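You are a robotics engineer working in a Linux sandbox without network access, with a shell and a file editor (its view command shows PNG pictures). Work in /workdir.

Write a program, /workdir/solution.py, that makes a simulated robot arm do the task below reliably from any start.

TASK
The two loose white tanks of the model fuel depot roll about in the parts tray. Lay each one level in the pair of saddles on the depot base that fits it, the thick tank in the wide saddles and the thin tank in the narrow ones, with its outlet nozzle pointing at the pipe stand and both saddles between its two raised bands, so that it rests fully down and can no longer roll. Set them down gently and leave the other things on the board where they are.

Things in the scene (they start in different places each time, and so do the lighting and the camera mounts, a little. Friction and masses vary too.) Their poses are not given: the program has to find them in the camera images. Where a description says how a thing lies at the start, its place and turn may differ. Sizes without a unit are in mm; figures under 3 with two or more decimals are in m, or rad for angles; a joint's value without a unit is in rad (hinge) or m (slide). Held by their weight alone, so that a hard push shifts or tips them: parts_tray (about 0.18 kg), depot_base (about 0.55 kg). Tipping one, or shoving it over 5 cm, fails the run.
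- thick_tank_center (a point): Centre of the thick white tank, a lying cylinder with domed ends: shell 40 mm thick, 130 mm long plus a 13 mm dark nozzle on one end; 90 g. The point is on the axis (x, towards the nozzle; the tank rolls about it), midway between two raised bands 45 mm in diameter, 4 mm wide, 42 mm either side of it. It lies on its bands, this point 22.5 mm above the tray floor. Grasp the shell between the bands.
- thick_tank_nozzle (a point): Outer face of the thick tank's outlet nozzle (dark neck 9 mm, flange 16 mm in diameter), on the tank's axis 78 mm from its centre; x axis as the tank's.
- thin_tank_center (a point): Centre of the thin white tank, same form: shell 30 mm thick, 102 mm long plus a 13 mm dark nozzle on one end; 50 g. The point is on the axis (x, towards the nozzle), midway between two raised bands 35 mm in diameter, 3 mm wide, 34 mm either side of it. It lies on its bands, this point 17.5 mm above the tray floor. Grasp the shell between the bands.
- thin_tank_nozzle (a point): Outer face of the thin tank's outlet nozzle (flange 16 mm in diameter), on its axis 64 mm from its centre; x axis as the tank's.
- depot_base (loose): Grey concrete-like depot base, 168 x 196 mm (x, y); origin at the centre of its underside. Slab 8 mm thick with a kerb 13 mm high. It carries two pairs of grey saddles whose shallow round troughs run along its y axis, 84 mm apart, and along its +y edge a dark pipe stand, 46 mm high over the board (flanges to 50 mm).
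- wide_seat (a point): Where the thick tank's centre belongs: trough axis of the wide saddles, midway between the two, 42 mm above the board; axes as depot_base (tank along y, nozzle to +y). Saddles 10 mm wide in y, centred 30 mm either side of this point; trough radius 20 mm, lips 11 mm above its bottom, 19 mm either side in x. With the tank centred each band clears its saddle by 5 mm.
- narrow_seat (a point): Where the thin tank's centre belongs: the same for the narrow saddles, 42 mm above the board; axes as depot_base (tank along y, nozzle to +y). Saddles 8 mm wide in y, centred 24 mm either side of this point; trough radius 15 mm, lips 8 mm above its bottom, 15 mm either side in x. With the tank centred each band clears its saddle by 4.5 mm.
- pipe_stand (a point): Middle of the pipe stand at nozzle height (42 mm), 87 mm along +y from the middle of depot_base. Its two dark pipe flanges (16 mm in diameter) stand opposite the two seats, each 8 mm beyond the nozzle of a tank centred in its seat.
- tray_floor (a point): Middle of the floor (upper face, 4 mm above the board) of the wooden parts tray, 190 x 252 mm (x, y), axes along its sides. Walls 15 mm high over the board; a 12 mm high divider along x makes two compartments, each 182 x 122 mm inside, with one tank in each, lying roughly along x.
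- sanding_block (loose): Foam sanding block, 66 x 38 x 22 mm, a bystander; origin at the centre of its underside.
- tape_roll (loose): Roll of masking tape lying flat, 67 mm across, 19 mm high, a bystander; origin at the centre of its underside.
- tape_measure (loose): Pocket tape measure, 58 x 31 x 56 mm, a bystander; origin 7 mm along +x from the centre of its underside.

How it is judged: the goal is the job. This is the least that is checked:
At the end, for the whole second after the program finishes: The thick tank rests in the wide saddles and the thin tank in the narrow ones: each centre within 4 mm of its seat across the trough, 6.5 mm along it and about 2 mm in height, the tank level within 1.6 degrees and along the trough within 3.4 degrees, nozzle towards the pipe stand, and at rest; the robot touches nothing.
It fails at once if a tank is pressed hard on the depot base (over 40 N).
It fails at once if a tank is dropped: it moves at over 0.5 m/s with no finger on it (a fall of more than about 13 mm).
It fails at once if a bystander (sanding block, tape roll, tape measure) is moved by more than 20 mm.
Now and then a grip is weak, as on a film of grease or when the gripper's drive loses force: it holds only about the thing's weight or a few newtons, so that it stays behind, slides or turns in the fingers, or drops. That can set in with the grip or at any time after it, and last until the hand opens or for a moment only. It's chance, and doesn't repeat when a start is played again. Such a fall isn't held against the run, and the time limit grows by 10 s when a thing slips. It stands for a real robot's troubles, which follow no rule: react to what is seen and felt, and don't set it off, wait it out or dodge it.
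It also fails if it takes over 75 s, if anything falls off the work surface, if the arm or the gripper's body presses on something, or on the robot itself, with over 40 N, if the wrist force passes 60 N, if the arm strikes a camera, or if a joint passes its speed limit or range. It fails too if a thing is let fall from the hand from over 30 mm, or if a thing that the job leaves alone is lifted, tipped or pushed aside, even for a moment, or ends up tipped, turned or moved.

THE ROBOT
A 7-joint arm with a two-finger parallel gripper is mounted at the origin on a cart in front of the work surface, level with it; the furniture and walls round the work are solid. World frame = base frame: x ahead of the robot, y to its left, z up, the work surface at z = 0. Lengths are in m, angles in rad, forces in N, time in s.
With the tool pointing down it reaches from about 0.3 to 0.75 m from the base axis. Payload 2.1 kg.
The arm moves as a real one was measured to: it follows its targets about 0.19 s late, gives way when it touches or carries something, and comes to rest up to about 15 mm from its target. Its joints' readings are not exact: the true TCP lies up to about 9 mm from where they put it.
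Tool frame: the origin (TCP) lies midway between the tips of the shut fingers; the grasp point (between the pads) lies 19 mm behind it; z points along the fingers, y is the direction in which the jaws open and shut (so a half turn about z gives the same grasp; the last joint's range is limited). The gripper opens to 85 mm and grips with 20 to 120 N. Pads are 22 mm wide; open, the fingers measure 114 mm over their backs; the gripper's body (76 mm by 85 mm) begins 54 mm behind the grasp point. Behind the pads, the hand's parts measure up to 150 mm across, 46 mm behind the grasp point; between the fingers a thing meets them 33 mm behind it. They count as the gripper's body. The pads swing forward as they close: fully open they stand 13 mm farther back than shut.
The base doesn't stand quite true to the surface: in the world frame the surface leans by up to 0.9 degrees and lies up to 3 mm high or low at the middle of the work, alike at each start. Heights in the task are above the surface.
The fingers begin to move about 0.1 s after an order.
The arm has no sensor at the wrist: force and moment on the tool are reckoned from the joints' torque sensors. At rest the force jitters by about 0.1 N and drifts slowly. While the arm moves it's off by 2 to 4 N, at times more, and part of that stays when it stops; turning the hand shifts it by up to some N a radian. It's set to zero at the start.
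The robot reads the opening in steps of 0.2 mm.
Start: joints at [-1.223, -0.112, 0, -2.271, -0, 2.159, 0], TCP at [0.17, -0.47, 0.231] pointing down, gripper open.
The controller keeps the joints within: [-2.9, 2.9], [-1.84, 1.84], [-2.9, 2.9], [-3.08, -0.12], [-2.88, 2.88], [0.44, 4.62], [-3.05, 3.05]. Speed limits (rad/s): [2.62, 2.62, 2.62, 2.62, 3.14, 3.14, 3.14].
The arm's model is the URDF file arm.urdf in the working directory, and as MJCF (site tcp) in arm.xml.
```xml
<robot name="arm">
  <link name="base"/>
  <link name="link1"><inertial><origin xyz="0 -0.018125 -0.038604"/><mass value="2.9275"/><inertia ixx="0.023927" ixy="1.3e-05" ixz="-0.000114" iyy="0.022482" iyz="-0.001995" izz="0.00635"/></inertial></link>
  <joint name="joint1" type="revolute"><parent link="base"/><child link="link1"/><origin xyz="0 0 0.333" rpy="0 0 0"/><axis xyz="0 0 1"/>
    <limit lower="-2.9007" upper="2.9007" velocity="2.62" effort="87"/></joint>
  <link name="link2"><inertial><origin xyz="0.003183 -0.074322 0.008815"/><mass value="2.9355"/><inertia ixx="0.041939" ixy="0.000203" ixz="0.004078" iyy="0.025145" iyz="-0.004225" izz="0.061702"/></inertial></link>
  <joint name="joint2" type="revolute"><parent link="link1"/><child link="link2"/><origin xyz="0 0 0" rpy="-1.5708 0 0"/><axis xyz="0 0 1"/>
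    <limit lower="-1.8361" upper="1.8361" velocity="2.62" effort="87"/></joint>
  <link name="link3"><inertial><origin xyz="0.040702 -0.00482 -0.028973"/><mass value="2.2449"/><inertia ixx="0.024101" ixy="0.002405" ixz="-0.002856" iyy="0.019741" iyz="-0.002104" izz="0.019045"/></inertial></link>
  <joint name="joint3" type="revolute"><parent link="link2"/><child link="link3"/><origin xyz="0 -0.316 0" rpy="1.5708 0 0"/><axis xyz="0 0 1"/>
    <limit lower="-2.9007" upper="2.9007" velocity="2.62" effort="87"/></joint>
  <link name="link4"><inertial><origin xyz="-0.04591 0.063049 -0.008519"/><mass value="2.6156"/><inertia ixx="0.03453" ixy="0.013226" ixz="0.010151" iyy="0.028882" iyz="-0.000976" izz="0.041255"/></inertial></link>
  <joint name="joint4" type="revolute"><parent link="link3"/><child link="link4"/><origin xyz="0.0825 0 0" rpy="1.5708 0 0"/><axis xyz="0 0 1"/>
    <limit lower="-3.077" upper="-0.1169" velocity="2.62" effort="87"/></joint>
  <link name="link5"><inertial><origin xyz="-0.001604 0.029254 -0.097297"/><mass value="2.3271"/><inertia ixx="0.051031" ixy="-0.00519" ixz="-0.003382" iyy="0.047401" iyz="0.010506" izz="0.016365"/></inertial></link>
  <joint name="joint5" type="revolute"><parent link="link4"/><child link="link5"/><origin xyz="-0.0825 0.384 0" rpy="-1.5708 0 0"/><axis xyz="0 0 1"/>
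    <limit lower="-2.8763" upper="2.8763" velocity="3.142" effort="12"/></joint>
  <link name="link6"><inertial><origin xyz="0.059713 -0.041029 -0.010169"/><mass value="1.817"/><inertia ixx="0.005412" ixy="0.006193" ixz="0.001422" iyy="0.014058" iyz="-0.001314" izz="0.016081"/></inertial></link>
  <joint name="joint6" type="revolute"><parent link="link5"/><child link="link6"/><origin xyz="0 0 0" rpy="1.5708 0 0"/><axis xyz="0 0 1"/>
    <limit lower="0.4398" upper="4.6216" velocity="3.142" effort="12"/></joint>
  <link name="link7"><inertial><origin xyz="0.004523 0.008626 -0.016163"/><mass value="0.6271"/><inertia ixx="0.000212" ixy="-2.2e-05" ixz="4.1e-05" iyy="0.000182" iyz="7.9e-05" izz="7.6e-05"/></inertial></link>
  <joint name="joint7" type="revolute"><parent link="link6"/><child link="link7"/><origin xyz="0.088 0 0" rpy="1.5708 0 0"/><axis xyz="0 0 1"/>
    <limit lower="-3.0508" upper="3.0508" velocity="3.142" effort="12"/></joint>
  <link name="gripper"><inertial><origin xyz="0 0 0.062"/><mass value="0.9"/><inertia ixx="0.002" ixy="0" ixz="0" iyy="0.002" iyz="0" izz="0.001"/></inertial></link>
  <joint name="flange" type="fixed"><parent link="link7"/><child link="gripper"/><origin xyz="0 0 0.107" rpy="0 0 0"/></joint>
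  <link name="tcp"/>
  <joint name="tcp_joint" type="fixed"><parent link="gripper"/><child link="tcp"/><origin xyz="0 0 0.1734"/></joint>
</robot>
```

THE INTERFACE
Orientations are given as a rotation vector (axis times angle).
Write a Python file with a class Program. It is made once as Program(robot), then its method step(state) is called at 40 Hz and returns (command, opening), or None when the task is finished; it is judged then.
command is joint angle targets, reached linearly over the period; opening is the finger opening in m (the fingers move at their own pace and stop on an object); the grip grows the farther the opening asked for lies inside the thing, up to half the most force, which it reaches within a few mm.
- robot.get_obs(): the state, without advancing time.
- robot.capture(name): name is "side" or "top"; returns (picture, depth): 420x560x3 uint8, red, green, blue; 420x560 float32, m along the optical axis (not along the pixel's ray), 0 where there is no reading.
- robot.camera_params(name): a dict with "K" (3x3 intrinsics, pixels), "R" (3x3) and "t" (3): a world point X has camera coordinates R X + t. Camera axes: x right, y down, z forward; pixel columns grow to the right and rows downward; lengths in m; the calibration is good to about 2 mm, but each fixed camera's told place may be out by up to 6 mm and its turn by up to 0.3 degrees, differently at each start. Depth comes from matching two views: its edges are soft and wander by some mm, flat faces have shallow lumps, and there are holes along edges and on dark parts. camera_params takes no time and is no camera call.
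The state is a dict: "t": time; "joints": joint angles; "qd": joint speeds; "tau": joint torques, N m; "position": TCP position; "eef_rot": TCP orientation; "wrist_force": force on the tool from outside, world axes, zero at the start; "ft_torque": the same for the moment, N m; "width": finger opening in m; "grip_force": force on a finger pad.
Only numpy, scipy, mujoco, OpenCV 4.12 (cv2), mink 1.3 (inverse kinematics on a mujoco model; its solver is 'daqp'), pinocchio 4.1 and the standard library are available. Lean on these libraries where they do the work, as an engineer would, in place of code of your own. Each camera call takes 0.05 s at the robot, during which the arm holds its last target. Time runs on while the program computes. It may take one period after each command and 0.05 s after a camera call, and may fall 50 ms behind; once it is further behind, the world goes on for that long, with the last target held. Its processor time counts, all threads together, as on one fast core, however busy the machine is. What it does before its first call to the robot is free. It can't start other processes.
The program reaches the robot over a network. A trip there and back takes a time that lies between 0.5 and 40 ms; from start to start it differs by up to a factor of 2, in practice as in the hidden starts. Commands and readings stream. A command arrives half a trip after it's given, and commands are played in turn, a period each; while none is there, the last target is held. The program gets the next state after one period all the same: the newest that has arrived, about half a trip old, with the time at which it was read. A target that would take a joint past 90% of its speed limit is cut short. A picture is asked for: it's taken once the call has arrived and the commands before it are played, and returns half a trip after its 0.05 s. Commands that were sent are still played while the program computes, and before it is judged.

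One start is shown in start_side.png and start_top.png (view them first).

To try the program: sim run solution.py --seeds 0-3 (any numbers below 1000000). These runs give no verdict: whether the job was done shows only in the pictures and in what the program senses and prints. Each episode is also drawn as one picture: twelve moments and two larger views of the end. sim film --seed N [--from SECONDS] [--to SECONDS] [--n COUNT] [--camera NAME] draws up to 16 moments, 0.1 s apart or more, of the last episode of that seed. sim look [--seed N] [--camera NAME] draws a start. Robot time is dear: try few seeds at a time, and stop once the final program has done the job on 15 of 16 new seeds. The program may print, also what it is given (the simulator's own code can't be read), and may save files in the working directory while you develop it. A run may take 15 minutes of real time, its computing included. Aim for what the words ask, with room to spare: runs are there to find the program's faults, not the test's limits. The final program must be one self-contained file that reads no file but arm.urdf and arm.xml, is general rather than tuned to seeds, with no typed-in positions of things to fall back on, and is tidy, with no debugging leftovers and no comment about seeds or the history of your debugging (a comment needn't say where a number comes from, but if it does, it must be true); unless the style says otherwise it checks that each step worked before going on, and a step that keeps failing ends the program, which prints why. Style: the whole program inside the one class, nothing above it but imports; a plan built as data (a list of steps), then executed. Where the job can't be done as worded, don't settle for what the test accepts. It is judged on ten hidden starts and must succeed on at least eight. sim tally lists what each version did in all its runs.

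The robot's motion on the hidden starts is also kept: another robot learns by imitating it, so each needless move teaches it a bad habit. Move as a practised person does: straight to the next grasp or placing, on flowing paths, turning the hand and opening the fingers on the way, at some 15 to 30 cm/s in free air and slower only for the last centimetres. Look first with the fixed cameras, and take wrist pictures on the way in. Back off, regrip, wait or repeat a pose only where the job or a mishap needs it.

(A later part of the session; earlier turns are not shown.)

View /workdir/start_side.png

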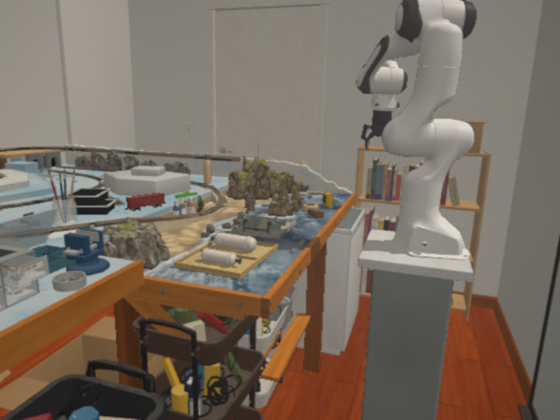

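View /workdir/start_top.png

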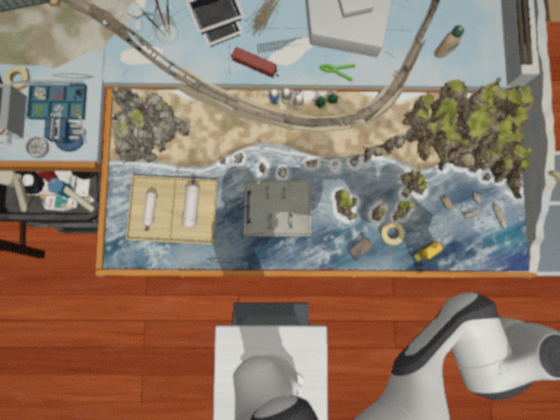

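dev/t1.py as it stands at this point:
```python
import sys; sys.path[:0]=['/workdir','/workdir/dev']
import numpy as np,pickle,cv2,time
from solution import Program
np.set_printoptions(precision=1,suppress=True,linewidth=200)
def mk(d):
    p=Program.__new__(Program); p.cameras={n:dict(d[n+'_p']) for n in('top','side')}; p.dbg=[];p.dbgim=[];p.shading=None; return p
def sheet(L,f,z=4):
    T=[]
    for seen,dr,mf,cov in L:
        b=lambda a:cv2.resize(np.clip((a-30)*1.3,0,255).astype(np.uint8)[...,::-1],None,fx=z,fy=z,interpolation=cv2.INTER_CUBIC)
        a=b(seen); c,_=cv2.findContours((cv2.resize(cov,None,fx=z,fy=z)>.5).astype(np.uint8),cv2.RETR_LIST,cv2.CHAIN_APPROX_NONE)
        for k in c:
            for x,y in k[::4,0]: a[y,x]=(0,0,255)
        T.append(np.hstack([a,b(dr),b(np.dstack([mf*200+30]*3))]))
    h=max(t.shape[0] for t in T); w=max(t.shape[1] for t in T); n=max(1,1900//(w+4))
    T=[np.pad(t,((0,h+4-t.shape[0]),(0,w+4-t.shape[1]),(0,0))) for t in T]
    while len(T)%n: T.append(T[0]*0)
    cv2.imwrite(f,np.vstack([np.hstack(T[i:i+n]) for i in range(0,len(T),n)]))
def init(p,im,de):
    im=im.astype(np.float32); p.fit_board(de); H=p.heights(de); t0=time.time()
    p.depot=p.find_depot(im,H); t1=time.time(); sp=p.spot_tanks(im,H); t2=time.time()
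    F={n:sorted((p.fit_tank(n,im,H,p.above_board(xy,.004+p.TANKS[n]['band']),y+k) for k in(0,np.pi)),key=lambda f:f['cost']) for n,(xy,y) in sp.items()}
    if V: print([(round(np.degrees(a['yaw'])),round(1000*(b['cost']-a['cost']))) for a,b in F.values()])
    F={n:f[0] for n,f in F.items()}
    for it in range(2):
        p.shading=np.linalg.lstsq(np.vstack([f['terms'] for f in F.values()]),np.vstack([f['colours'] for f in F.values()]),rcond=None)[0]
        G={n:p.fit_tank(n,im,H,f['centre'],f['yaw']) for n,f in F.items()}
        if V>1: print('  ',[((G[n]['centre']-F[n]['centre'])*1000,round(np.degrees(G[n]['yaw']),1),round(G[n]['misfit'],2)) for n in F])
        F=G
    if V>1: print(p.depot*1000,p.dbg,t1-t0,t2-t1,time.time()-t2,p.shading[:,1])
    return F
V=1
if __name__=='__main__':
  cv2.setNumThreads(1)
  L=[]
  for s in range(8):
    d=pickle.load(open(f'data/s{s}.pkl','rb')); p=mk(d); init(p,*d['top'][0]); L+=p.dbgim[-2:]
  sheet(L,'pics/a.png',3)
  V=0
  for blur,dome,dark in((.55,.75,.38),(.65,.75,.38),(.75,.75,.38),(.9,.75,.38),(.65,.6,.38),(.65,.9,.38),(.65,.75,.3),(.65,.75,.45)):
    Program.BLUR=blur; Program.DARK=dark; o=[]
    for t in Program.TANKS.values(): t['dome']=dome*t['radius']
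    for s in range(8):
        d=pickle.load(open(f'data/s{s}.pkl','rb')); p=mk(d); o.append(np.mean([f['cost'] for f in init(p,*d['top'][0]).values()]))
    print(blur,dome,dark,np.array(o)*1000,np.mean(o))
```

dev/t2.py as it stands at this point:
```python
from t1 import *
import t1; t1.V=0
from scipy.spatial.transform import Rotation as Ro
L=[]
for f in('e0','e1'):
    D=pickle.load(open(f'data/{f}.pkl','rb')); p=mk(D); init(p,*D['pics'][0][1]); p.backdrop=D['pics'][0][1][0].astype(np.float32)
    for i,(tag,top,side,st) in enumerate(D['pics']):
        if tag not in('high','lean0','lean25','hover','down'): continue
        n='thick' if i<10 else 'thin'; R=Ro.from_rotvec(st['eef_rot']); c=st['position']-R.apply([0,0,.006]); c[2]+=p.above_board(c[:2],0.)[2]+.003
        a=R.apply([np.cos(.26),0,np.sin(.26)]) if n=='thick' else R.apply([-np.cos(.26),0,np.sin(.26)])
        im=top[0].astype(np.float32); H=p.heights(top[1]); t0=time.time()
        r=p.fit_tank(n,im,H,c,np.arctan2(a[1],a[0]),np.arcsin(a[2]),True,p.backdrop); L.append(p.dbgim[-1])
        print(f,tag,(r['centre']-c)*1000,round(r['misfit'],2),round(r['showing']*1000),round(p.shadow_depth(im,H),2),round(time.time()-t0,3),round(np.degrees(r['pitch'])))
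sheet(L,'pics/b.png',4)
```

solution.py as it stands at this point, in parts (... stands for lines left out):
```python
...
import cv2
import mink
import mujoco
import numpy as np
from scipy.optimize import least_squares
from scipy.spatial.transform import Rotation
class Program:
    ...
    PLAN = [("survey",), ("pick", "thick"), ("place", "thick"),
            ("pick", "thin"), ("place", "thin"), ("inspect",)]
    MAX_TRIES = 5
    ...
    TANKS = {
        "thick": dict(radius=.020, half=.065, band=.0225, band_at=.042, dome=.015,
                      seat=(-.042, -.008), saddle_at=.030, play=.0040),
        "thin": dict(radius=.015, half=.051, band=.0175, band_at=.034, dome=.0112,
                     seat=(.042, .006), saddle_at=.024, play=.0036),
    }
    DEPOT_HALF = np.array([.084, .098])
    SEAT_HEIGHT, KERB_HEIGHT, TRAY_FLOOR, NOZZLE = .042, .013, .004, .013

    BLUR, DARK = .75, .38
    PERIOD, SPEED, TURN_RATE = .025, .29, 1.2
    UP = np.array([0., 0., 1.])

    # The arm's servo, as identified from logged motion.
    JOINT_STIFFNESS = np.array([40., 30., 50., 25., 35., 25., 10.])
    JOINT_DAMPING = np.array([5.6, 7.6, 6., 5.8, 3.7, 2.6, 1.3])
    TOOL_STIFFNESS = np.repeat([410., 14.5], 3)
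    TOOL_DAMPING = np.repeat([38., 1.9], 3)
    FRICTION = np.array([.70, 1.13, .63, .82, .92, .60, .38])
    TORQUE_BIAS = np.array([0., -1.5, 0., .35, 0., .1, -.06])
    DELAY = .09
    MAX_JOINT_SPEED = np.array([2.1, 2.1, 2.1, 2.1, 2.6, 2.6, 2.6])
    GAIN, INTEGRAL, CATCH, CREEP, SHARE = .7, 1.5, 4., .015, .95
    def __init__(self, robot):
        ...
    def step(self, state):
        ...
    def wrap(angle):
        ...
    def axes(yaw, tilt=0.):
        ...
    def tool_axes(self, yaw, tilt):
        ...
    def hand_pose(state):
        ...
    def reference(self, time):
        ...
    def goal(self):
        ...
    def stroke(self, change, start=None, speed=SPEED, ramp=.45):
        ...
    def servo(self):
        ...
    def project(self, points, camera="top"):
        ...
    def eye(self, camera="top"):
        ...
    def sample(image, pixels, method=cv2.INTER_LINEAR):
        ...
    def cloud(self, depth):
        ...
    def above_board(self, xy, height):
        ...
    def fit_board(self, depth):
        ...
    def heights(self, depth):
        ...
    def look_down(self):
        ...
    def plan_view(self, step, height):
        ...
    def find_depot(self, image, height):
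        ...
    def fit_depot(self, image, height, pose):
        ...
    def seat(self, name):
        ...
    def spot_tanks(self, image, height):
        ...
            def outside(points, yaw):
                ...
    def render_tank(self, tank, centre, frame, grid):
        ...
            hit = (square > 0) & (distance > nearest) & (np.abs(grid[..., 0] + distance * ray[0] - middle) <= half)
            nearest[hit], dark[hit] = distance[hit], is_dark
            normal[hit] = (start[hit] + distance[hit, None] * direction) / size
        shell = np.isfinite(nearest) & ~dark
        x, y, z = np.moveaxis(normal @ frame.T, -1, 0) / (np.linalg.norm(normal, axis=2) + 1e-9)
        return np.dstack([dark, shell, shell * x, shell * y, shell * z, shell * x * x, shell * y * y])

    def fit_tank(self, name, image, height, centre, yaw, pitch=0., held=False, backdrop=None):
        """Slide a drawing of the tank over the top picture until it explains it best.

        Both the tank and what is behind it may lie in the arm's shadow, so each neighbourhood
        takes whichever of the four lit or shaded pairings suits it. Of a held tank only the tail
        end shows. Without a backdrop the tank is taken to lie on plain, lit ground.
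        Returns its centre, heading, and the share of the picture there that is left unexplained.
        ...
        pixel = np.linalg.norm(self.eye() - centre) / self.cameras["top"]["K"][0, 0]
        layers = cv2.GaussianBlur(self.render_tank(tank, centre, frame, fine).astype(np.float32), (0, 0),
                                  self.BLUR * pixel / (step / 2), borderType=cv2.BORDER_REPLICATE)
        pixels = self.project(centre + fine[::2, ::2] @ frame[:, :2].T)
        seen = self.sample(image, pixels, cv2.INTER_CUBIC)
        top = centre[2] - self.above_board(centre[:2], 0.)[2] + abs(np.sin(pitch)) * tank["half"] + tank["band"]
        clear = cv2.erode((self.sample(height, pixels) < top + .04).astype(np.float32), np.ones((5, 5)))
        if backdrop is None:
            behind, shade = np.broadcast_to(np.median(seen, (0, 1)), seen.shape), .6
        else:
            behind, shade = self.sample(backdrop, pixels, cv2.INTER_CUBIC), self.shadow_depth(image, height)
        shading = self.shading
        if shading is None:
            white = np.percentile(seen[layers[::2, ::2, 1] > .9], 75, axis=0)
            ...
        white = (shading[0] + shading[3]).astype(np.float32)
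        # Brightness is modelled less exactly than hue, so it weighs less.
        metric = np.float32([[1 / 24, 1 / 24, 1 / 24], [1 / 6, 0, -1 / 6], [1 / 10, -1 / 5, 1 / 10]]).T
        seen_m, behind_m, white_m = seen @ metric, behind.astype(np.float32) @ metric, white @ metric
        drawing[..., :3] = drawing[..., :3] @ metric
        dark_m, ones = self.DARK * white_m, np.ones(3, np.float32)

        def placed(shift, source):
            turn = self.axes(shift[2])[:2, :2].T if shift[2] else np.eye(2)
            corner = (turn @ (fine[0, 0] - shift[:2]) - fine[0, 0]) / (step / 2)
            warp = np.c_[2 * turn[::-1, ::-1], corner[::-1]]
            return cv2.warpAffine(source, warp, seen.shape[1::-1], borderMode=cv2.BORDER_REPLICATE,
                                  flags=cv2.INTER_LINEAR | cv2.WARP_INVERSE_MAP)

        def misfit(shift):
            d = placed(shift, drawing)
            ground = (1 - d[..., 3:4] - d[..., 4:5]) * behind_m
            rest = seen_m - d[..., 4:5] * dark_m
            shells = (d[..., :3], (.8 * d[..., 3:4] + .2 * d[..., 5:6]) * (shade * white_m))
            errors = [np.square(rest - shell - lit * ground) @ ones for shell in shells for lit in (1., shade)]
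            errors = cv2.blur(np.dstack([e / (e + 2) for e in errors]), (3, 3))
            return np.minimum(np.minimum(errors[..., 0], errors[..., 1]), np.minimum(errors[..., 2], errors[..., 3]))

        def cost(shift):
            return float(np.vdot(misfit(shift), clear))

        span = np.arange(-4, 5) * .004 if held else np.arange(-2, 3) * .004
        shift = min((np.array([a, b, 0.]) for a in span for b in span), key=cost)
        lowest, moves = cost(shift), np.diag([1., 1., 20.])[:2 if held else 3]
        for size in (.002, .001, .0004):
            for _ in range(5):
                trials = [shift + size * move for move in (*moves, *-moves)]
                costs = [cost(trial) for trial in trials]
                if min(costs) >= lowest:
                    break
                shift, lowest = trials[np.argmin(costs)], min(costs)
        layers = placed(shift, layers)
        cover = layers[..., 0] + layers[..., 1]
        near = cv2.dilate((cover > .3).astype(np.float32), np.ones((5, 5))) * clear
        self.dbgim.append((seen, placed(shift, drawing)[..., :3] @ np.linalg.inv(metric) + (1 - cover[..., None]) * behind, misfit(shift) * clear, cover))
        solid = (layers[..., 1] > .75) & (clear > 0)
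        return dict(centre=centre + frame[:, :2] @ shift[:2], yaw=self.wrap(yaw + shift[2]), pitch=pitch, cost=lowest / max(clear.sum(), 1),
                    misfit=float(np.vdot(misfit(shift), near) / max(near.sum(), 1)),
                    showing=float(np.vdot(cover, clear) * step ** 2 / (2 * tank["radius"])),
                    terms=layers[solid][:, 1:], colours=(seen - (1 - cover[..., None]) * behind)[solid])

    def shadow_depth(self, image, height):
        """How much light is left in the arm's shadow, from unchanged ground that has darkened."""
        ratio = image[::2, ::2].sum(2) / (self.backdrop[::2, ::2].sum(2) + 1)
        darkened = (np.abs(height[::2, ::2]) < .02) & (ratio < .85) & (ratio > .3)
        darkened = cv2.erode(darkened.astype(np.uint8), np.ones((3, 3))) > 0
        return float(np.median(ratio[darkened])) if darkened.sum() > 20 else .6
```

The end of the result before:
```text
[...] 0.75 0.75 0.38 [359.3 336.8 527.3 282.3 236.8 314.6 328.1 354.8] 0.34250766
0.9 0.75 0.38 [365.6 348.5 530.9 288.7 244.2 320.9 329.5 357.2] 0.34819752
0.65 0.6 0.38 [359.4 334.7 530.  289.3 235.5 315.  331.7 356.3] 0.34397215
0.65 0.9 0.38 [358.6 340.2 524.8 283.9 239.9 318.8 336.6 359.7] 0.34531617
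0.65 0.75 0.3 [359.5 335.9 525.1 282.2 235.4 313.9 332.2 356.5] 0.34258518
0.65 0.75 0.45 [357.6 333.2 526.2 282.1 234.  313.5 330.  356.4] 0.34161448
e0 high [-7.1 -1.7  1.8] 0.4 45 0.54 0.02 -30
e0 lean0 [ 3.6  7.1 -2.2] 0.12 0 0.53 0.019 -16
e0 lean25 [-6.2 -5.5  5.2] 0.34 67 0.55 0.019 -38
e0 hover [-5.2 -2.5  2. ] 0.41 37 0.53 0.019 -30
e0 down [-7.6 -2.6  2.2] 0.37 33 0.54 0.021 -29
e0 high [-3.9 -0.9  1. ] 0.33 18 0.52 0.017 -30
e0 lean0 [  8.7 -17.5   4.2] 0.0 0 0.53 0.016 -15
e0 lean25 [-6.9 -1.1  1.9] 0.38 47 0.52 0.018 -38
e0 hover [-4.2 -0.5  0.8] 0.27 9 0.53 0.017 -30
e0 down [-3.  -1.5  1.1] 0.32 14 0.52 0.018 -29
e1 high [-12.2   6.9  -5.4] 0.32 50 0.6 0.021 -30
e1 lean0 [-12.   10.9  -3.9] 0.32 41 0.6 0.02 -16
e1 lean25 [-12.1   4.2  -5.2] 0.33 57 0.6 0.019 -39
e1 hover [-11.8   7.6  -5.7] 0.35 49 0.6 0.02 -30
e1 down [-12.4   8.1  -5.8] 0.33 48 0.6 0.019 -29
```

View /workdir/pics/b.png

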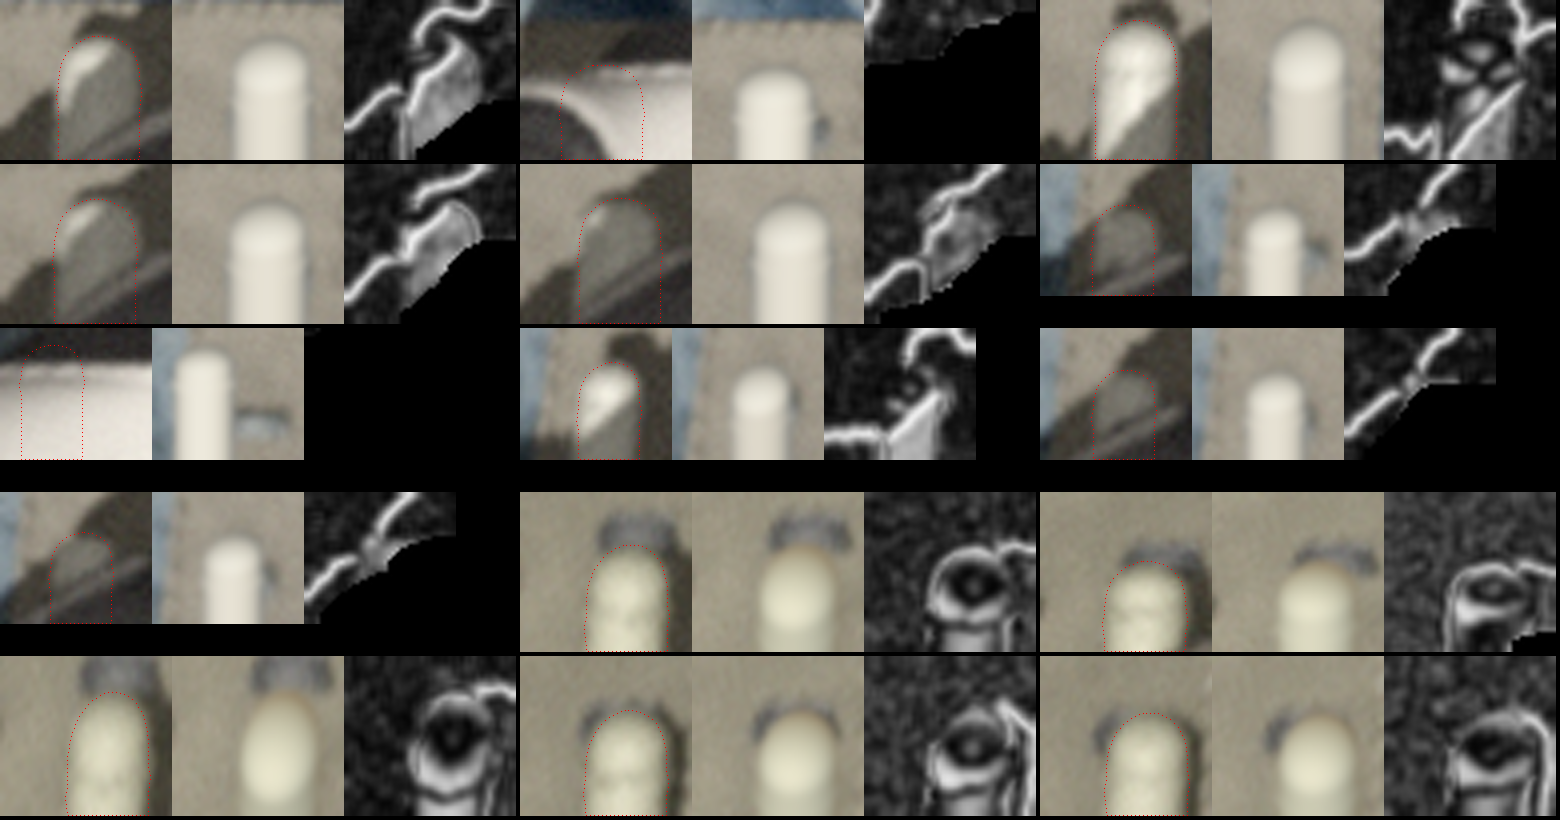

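```bash
cd /workdir; python - <<'E'
s=open('solution.py').read()
s=s.replace("BLUR, DARK = .75, .38","BLUR, DARK = .7, .42")
s=s.replace('''        ratio = image[::2, ::2].sum(2) / (self.backdrop[::2, ::2].sum(2) + 1)
        darkened = (np.abs(height[::2, ::2]) < .02) & (ratio < .85) & (ratio > .3)
        darkened = cv2.erode(darkened.astype(np.uint8), np.ones((3, 3))) > 0
        return float(np.median(ratio[darkened])) if darkened.sum() > 20 else .6
''','''        ratio = image[::2, ::2] / (self.backdrop[::2, ::2] + 1)
        darkened = (np.abs(height[::2, ::2]) < .02) & (ratio[..., 1] < .85) & (ratio[..., 1] > .3)
        darkened = cv2.erode(darkened.astype(np.uint8), np.ones((3, 3))) > 0
        return np.median(ratio[darkened], axis=0) if darkened.sum() > 20 else np.float32([.6, .6, .6])
''')
a=s.index("        if backdrop is None:"); b=s.index("        def placed(")
s=s[:a]+'''        if self.backdrop is None:
            behind, shade = np.broadcast_to(np.median(seen, (0, 1)), seen.shape), .6
        else:
            behind, shade = self.sample(self.backdrop, pixels, cv2.INTER_CUBIC), self.shadow_depth(image, height)
        drawing = np.dstack([layers[..., 1:] @ self.shading, layers[..., 1], layers[..., 0],
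                             .8 * layers[..., 1] + .2 * layers[..., 4]]).astype(np.float32)
        seen_m, ones = seen @ self.METRIC, np.ones(3, np.float32)
        grounds = [np.float32(light * behind) @ self.METRIC for light in (1., shade)]
        whites = [np.float32(light * self.white) @ self.METRIC for light in (1., shade)]

'''+s[b:]
a=s.index("            ground = (1 - d["); b=s.index("            errors = cv2.blur")
s=s[:a]+'''            rest, bare = seen_m - d[..., 2:3] * (self.DARK * whites[0]), 1 - d[..., 1:2] - d[..., 2:3]
            shells = (rest - d[..., 0:1] * whites[0], rest - d[..., 3:4] * whites[1])
            errors = [np.square(shell - bare * ground) @ ones for shell in shells for ground in grounds]
'''+s[b:]
s=s.replace("placed(shift, drawing)[..., :3] @ np.linalg.inv(metric)","placed(shift, drawing)[..., :1] * self.white")
s=s.replace(", held=False, backdrop=None)",", held=False)")
s=s.replace("colours=(seen - (1 - cover[..., None]) * behind)[solid])","brightness=(seen - (1 - cover[..., None]) * behind)[solid].sum(1) / self.white.sum())")
s=s.replace("    PERIOD, SPEED,","""    # Colour distance: brightness is modelled less exactly than hue, so it weighs less.
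    METRIC = np.float32([[1 / 24, 1 / 24, 1 / 24], [1 / 8, 0, -1 / 8], [1 / 12, -1 / 6, 1 / 12]]).T

    PERIOD, SPEED,""")
s+='''
    def nozzle_evidence(self, name, image, centre, yaw):
        """How much more a narrow dark nozzle than bare ground shows at the end the heading points to."""
        spots = np.array([[[self.TANKS[name]["half"] + along, across, 0.] for along in (.006, .008, .010)]
                          for across in (0., -.013, .013)])
        pixels = self.project(centre + spots @ self.axes(yaw).T)
        colour, *flanks = self.sample(image, pixels).mean(1)
        ground = np.maximum(*flanks) if self.backdrop is None else self.sample(self.backdrop, pixels)[0].mean(0)
        light = np.linspace(.55, 1.1, 12)[:, None]
        unlike = [np.linalg.norm((colour - light * c) @ self.METRIC, axis=1).min()
                  for c in (ground, self.DARK * self.white)]
        return unlike[0] - unlike[1] + (np.mean(flanks) - colour.mean()) / 12

    # ------------------------------------------------------------------ the side camera

    def best_shift(self, score, reach):
        """The pixel shift, within a reach, with the highest score; `score` takes a row of shifts."""
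        best = np.zeros(2)
        for span in (np.arange(-reach, reach + .1), np.linspace(-1, 1, 11)):
            shifts = best + np.stack(np.meshgrid(span, span), -1).reshape(-1, 2)
            scores = score(shifts)
            best = shifts[scores.argmax()]
        return best, scores.max()

    def align_side_camera(self, image):
        """Shift the side camera's projection so that it shows the tanks where the top camera does."""
        points, normals = [], []
        for name, found in self.found.items():
            tank, frame = self.TANKS[name], self.axes(found["yaw"])
            turn = np.linspace(0, 2 * np.pi, 24)[:, None]
            rise = np.linspace(0, np.pi / 2, 6)
            dome = np.dstack([tank["half"] - tank["dome"] * (1 - np.sin(rise)) + 0 * turn,
                              tank["radius"] * np.cos(rise) * np.cos(turn),
                              tank["radius"] * np.cos(rise) * np.sin(turn)]).reshape(-1, 3)
            pixels = self.project(found["centre"] + np.r_[dome, -dome] @ frame.T, "side")
            hull = cv2.convexHull(pixels.astype(np.float32))[:, 0]
            for a, b in zip(hull, np.roll(hull, -1, 0)):
                length = np.linalg.norm(b - a)
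                count = np.arange(-len(points) % 1, length, 1.) if length > 1e-3 else []
                points += [a + (b - a) * u / length for u in count]
                normals += [np.r_[b[1] - a[1], a[0] - b[0], length / len(count)] / length for _ in count]
        points, normals = np.array(points), np.array(normals)
        weights, normals = normals[:, 2] * np.sign(1), normals[:, :2]
        hue = (image[..., 0] - image[..., 2]) / (image.sum(2) + 30)
        tint = np.abs(hue - np.median(self.sample(hue, self.project(
            np.array([[f["centre"] for f in self.found.values()]]), "side"))))

        def score(shifts):
            at = points + shifts[:, None]
            return np.clip(self.sample(tint, at + normals) - self.sample(tint, at - normals), -.05, .08) @ weights

        self.cameras["side"] = dict(self.cameras["side"], shift=self.best_shift(score, 9)[0])

    def sight_fingers(self, image, pose, width):
        """Refine the offset from where the two black fingertips show in the side picture."""
        tool, tcp = self.tool_axes(*pose[3:]), pose[:3] - self.offset
        corner = np.floor(self.project(tcp, "side")) - 40
        tip = -self.pad_setback(width)
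        shape, zone = np.zeros((2, 320, 320), np.uint8)
        for canvas, margin, length in ((shape, 0., .04), (zone, .007, .022)):
            for side in (-1, 1):
                box = np.array([[x, side * y, z] for x in (-.011 - margin, .011 + margin)
                                for y in (width / 2, width / 2 + .0075) for z in (tip + margin, tip - length)])
                pixels = (self.project(tcp + box @ tool.T, "side") - corner + .5) * 4 - .5
                cv2.fillConvexPoly(canvas, cv2.convexHull(np.int32(np.round(pixels * 16))), 255, shift=4)
        shape, zone = (cv2.resize(a, (80, 80), interpolation=cv2.INTER_AREA) / 255 for a in (shape, zone))
        rows, columns = np.nonzero(zone > .5)
        pattern = cv2.GaussianBlur(shape, (0, 0), .7)[rows, columns]
        pattern = (pattern - pattern.mean()) / np.linalg.norm(pattern - pattern.mean())
        darkness = 1 - np.clip(image.max(2) / (self.side_backdrop.max(2) + 1), .2, .6)

        def score(shifts):
            patch = self.sample(darkness, np.c_[columns, rows] + corner + shifts[:, None])
            return patch @ pattern / (np.sqrt(patch.var(1) + .002) * np.sqrt(len(pattern)))

        shift, match = self.best_shift(score, 7)
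        self.dbgside.append((image, corner + shift, shape))
        self.dbg.append(("fingers", shift.round(1), round(float(match), 2)))
        if match > .5:
            slope = (self.project(tcp + 1e-3 * np.eye(3), "side") - self.project(tcp, "side")).T / 1e-3
            self.update_offset(-slope, shift, .6)

    @staticmethod
    def pad_setback(width):
        """How far the pads stand back from their shut position: they swing on 57 mm links."""
        return .0567 - np.sqrt(.057 ** 2 - (width / 2 - .006) ** 2)

    def update_offset(self, slope, surprise, noise):
        """Kalman update of the offset from a measurement that changes with it at the given slope."""
        gain = self.doubt @ slope.T @ np.linalg.inv(slope @ self.doubt @ slope.T + noise ** 2 * np.eye(len(slope)))
        self.offset = self.offset + gain @ surprise
        self.doubt = self.doubt - gain @ slope @ self.doubt

    def survey(self):
        shots = [self.robot.capture("top") for _ in range(2)]
        self.side_backdrop = self.robot.capture("side")[0].astype(np.float32)
        image = np.mean([picture for picture, _ in shots], axis=0, dtype=np.float32)
        self.fit_board(shots[0][1])
        self.relief = height = np.mean([self.heights(depth) for _, depth in shots], axis=0)
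        self.depot = self.find_depot(image, height)
        spots = self.spot_tanks(image, height)
        if self.depot is None or len(spots) < len(self.TANKS):
            return "the depot or a tank is not in view"
        centres = {name: self.above_board(xy, self.TRAY_FLOOR + self.TANKS[name]["band"])
                   for name, (xy, _) in spots.items()}
        tops = np.array([[centres["thick"] + self.axes(spots["thick"][1]) @ [along, across, .019]
                          for along in np.linspace(-.03, .03, 9)] for across in (-.004, 0., .004)])
        self.white = np.median(self.sample(image, self.project(tops)), (0, 1))
        self.backdrop, self.shading = None, np.array([.65, 0, 0, .35, 0, 0])
        self.found = {name: self.fit_tank(name, image, height, centres[name], spots[name][1]) for name in spots}
        for name, found in self.found.items():
            evidence = [self.nozzle_evidence(name, image, found["centre"], found["yaw"] + turn) for turn in (0, np.pi)]
            self.dbg.append(np.round(evidence, 1))
            found["yaw"] = self.wrap(found["yaw"] + np.pi * np.argmax(evidence))
        for _ in range(2):
            self.shading = np.linalg.lstsq(*(np.concatenate([found[key] for found in self.found.values()])
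                                             for key in ("terms", "brightness")), rcond=None)[0]
            self.found = {name: self.fit_tank(name, image, height, found["centre"], found["yaw"])
                          for name, found in self.found.items()}
        self.align_side_camera(self.side_backdrop)

        # The scene without the tanks, against which they are fitted wherever they go next.
        self.backdrop = image.copy()
        for name, found in self.found.items():
            tank = self.TANKS[name]
            box = [[a * (tank["half"] + .015), b * (tank["band"] + .008), 0] for a in (-1, 1) for b in (-1, 1)]
            pixels = self.project(found["centre"] + box @ self.axes(found["yaw"]).T)
            cv2.fillConvexPoly(self.backdrop, cv2.convexHull(np.int32(pixels.round())), found["ground"].tolist())

        # The board lies within a few mm of z = 0, wherever the camera's errors put it.
        self.offset = -self.UP * self.above_board(self.found["thick"]["centre"][:2], 0.)[2]
        self.doubt = np.diag([.007, .007, .005]) ** 2
        yield
'''
s=s.replace("cost=lowest / max(clear.sum(), 1),","ground=behind[0, 0],")
open('solution.py','w').write(s)
s=open('dev/t1.py').read()
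s=s[:s.index("def init(")].replace("p.shading=None;","p.dbgside=[];")+'''
class R:
    def __init__(s,top,side): s.top=list(top); s.side=side
    def capture(s,n): return s.side if n=='side' else s.top.pop()
def init(p,top,side):
    p.robot=R(top,side); t0=time.time(); list(p.survey()); print(p.dbg,p.cameras['side']['shift'],round(time.time()-t0,2)); p.dbg=[]
def sidesheet(L,f):
    T=[]
    for im,c,sh in L:
        a=cv2.warpAffine(im,np.array([[1/6,0,c[0]+15-.42],[0,1/6,c[1]+15-.42]]),(300,300),flags=cv2.INTER_CUBIC|cv2.WARP_INVERSE_MAP)
        a=np.ascontiguousarray(np.clip(a*1.5,0,255).astype(np.uint8)[...,::-1])
        for k in cv2.findContours((cv2.resize(sh[15:65,15:65],None,fx=6,fy=6)>.5).astype(np.uint8),cv2.RETR_LIST,cv2.CHAIN_APPROX_NONE)[0]:
            for x,y in k[::3,0]: a[y,x]=(0,255,0)
        T.append(a)
    while len(T)%6: T.append(T[0]*0)
    cv2.imwrite(f,np.vstack([np.hstack(T[i:i+6]) for i in range(0,len(T),6)]))
if __name__=='__main__':
  cv2.setNumThreads(1); T=[]
  for s in range(8):
    d=pickle.load(open(f'data/s{s}.pkl','rb')); p=mk(d); init(p,d['top'],d['side'][0])
    c=p.project(np.mean([f['centre'] for f in p.found.values()],0),'side').astype(int)-[45,28]
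    a=cv2.resize(d['side'][0][0][c[1]:c[1]+56,c[0]:c[0]+90,::-1],None,fx=5,fy=5,interpolation=cv2.INTER_CUBIC)
    for n,f in p.found.items():
        t=p.TANKS[n]
        for q in([t['half'],0,0],[-t['half'],0,0],[0,0,t['radius']],[0,0,-t['radius']],[t['half']+.013,0,0]):
            cv2.circle(a,tuple(((p.project(f['centre']+p.axes(f['yaw'])@q,'side')-c+.5)*5).astype(int).tolist()),2,(0,0,255),-1)
    T.append(a)
  cv2.imwrite('pics/a.png',np.vstack([np.hstack(T[:4]),np.hstack(T[4:])]))
'''
open('dev/t1.py','w').write(s)
s=open('dev/t2.py').read()
s=s.replace("init(p,*D['pics'][0][1]); p.backdrop=D['pics'][0][1][0].astype(np.float32)","init(p,[D['pics'][0][1]]*2,D['pics'][0][2]); o0=p.offset; d0=p.doubt").replace("np.sin(.26)","-np.sin(.26)").replace(",True,p.backdrop",",True").replace("round(p.shadow_depth(im,H),2)","p.shadow_depth(im,H)*100")
s=s.replace("        if tag not in","""        if tag in('above','at','grip'):
            p.offset,p.doubt=o0,d0; p.sight_fingers(side[0].astype(np.float32),p.hand_pose(st),st['width']); S.append(p.dbgside[-1]); print(f,tag,p.dbg[-1],o0*1000,p.offset*1000)
        if tag not in""").replace("L=[]","L=[];S=[]")+"sidesheet(S,'pics/c.png')\n"
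open('dev/t2.py','w').write(s)
E
export OMP_NUM_THREADS=1; python dev/t1.py; python dev/t2.py; python -c "
import cv2,numpy as np
L=[cv2.imread('pics/%s.png'%n) for n in 'abc']
cv2.imwrite('pics/a.png',np.vstack([np.pad(l,((0,0),(0,1900-l.shape[1]),(0,0))) for l in L]))"
```

View /workdir/pics/a.png

```text
[('thick', 0.96), ('thin', 0.91), array([  5.8, -11.9]), array([-11. ,   2.5])] [1.8 3.4] 0.51
[('thick', 0.96), ('thin', 0.92), array([-9.6,  3.6]), array([  9.2, -12.3])] [ 0.6 -5. ] 0.49
[('thick', 0.96), ('thin', 0.9), array([  0.8, -12. ]), array([-13.7,   6.3])] [0.  1.8] 0.5
[('thick', 0.96), ('thin', 0.93), array([  8.2, -13. ]), array([  8.3, -11.8])] [-0.8 -1. ] 0.49
[('thick', 0.96), ('thin', 0.91), array([-13.2,   5.3]), array([  4.7, -13.3])] [-2.4  1. ] 0.49
[('thick', 0.96), ('thin', 0.93), array([-13. ,   5.5]), array([  7.7, -13.3])] [ 0.  -3.6] 0.5
[('thick', 0.93), ('thin', 0.9), array([-9.8,  4.1]), array([  6.2, -11.5])] [-0.4 -1.8] 0.48
[('thick', 0.99), ('thin', 0.94), array([  8.1, -11.6]), array([-12.2,   8.8])] [-0.2 -3.4] 0.48
[('thick', 0.98), ('thin', 0.87), array([  6. , -11.4]), array([-10.9,   3.9])] [1.8 3.4] 0.5
e0 above ('fingers', array([-0.6,  0.4]), 0.67) [0.  0.  0.1] [-1.1 -1.1  0.9]
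e0 at ('fingers', array([-1.4, -2.4]), 0.78) [0.  0.  0.1] [-4.4  1.7 -4.8]
e0 grip ('fingers', array([-2.6, -5.6]), 0.76) [0.  0.  0.1] [ -8.9   4.7 -11.3]
e0 high [-5.2  1.7 -0. ] 0.39 40 [52.7 53.1 53.6] 0.018 0
e0 lean0 [11.2  4.6  1.6] 0.11 0 [51.7 52.  52.4] 0.017 13
e0 lean25 [-4.6  0.5  0.1] 0.3 54 [53.7 53.5 54.1] 0.018 -8
e0 hover [-3.3  0.7  0. ] 0.43 32 [52.  52.1 52.9] 0.017 0
e0 down [-6.  -4.3 -0.1] 0.39 33 [52.4 52.8 53.5] 0.018 1
e0 above ('fingers', array([-1.4, -1.2]), 0.67) [0.  0.  0.1] [-4.   0.1 -2.7]
e0 at ('fingers', array([-0.6, -2.2]), 0.79) [0.  0.  0.1] [-2.6  2.4 -4.8]
e0 grip ('fingers', array([-0.4, -2.2]), 0.76) [0.  0.  0.1] [-2.1  2.6 -4.8]
e0 high [-0.7  1.6 -0. ] 0.3 16 [51.7 52.1 52. ] 0.016 0
e0 lean0 [ 12.4 -18.5  -4. ] 0.0 0 [51.8 52.4 52.5] 0.014 15
e0 lean25 [-2.8  4.2 -0.5] 0.37 37 [51.3 51.7 52.2] 0.015 -8
e0 hover [-2.3  2.5  0. ] 0.28 5 [51.6 52.3 52.6] 0.015 0
e0 down [-0.2  1.1  0. ] 0.33 12 [51.3 52.  52.3] 0.015 1
[('thick', 0.96), ('thin', 0.89), array([-9.4,  4.6]), array([  8.8, -12.6])] [ 0.6 -5. ] 0.47
e1 above ('fingers', array([-0.4, -0.8]), 0.72) [ 0.  0. 16.] [-1.5  0.7 13.9]
e1 at ('fingers', array([-0.4, -1.8]), 0.76) [ 0.  0. 16.] [-2.1  2.3 11.4]
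e1 grip ('fingers', array([-1.4, -4.4]), 0.76) [ 0.  0. 16.] [-6.2  5.2  4.8]
e1 high [-12.1  16.2  -0.1] 0.31 35 [60. 60. 60.] 0.017 0
e1 lean0 [-10.9  15.2   4.1] 0.35 35 [60. 60. 60.] 0.016 13
e1 lean25 [-12.7  16.   -2.9] 0.28 36 [60. 60. 60.] 0.017 -9
e1 hover [-11.1  16.1  -0. ] 0.33 35 [60. 60. 60.] 0.016 0
e1 down [-11.3  16.6   0.2] 0.33 35 [60. 60. 60.] 0.018 1
```

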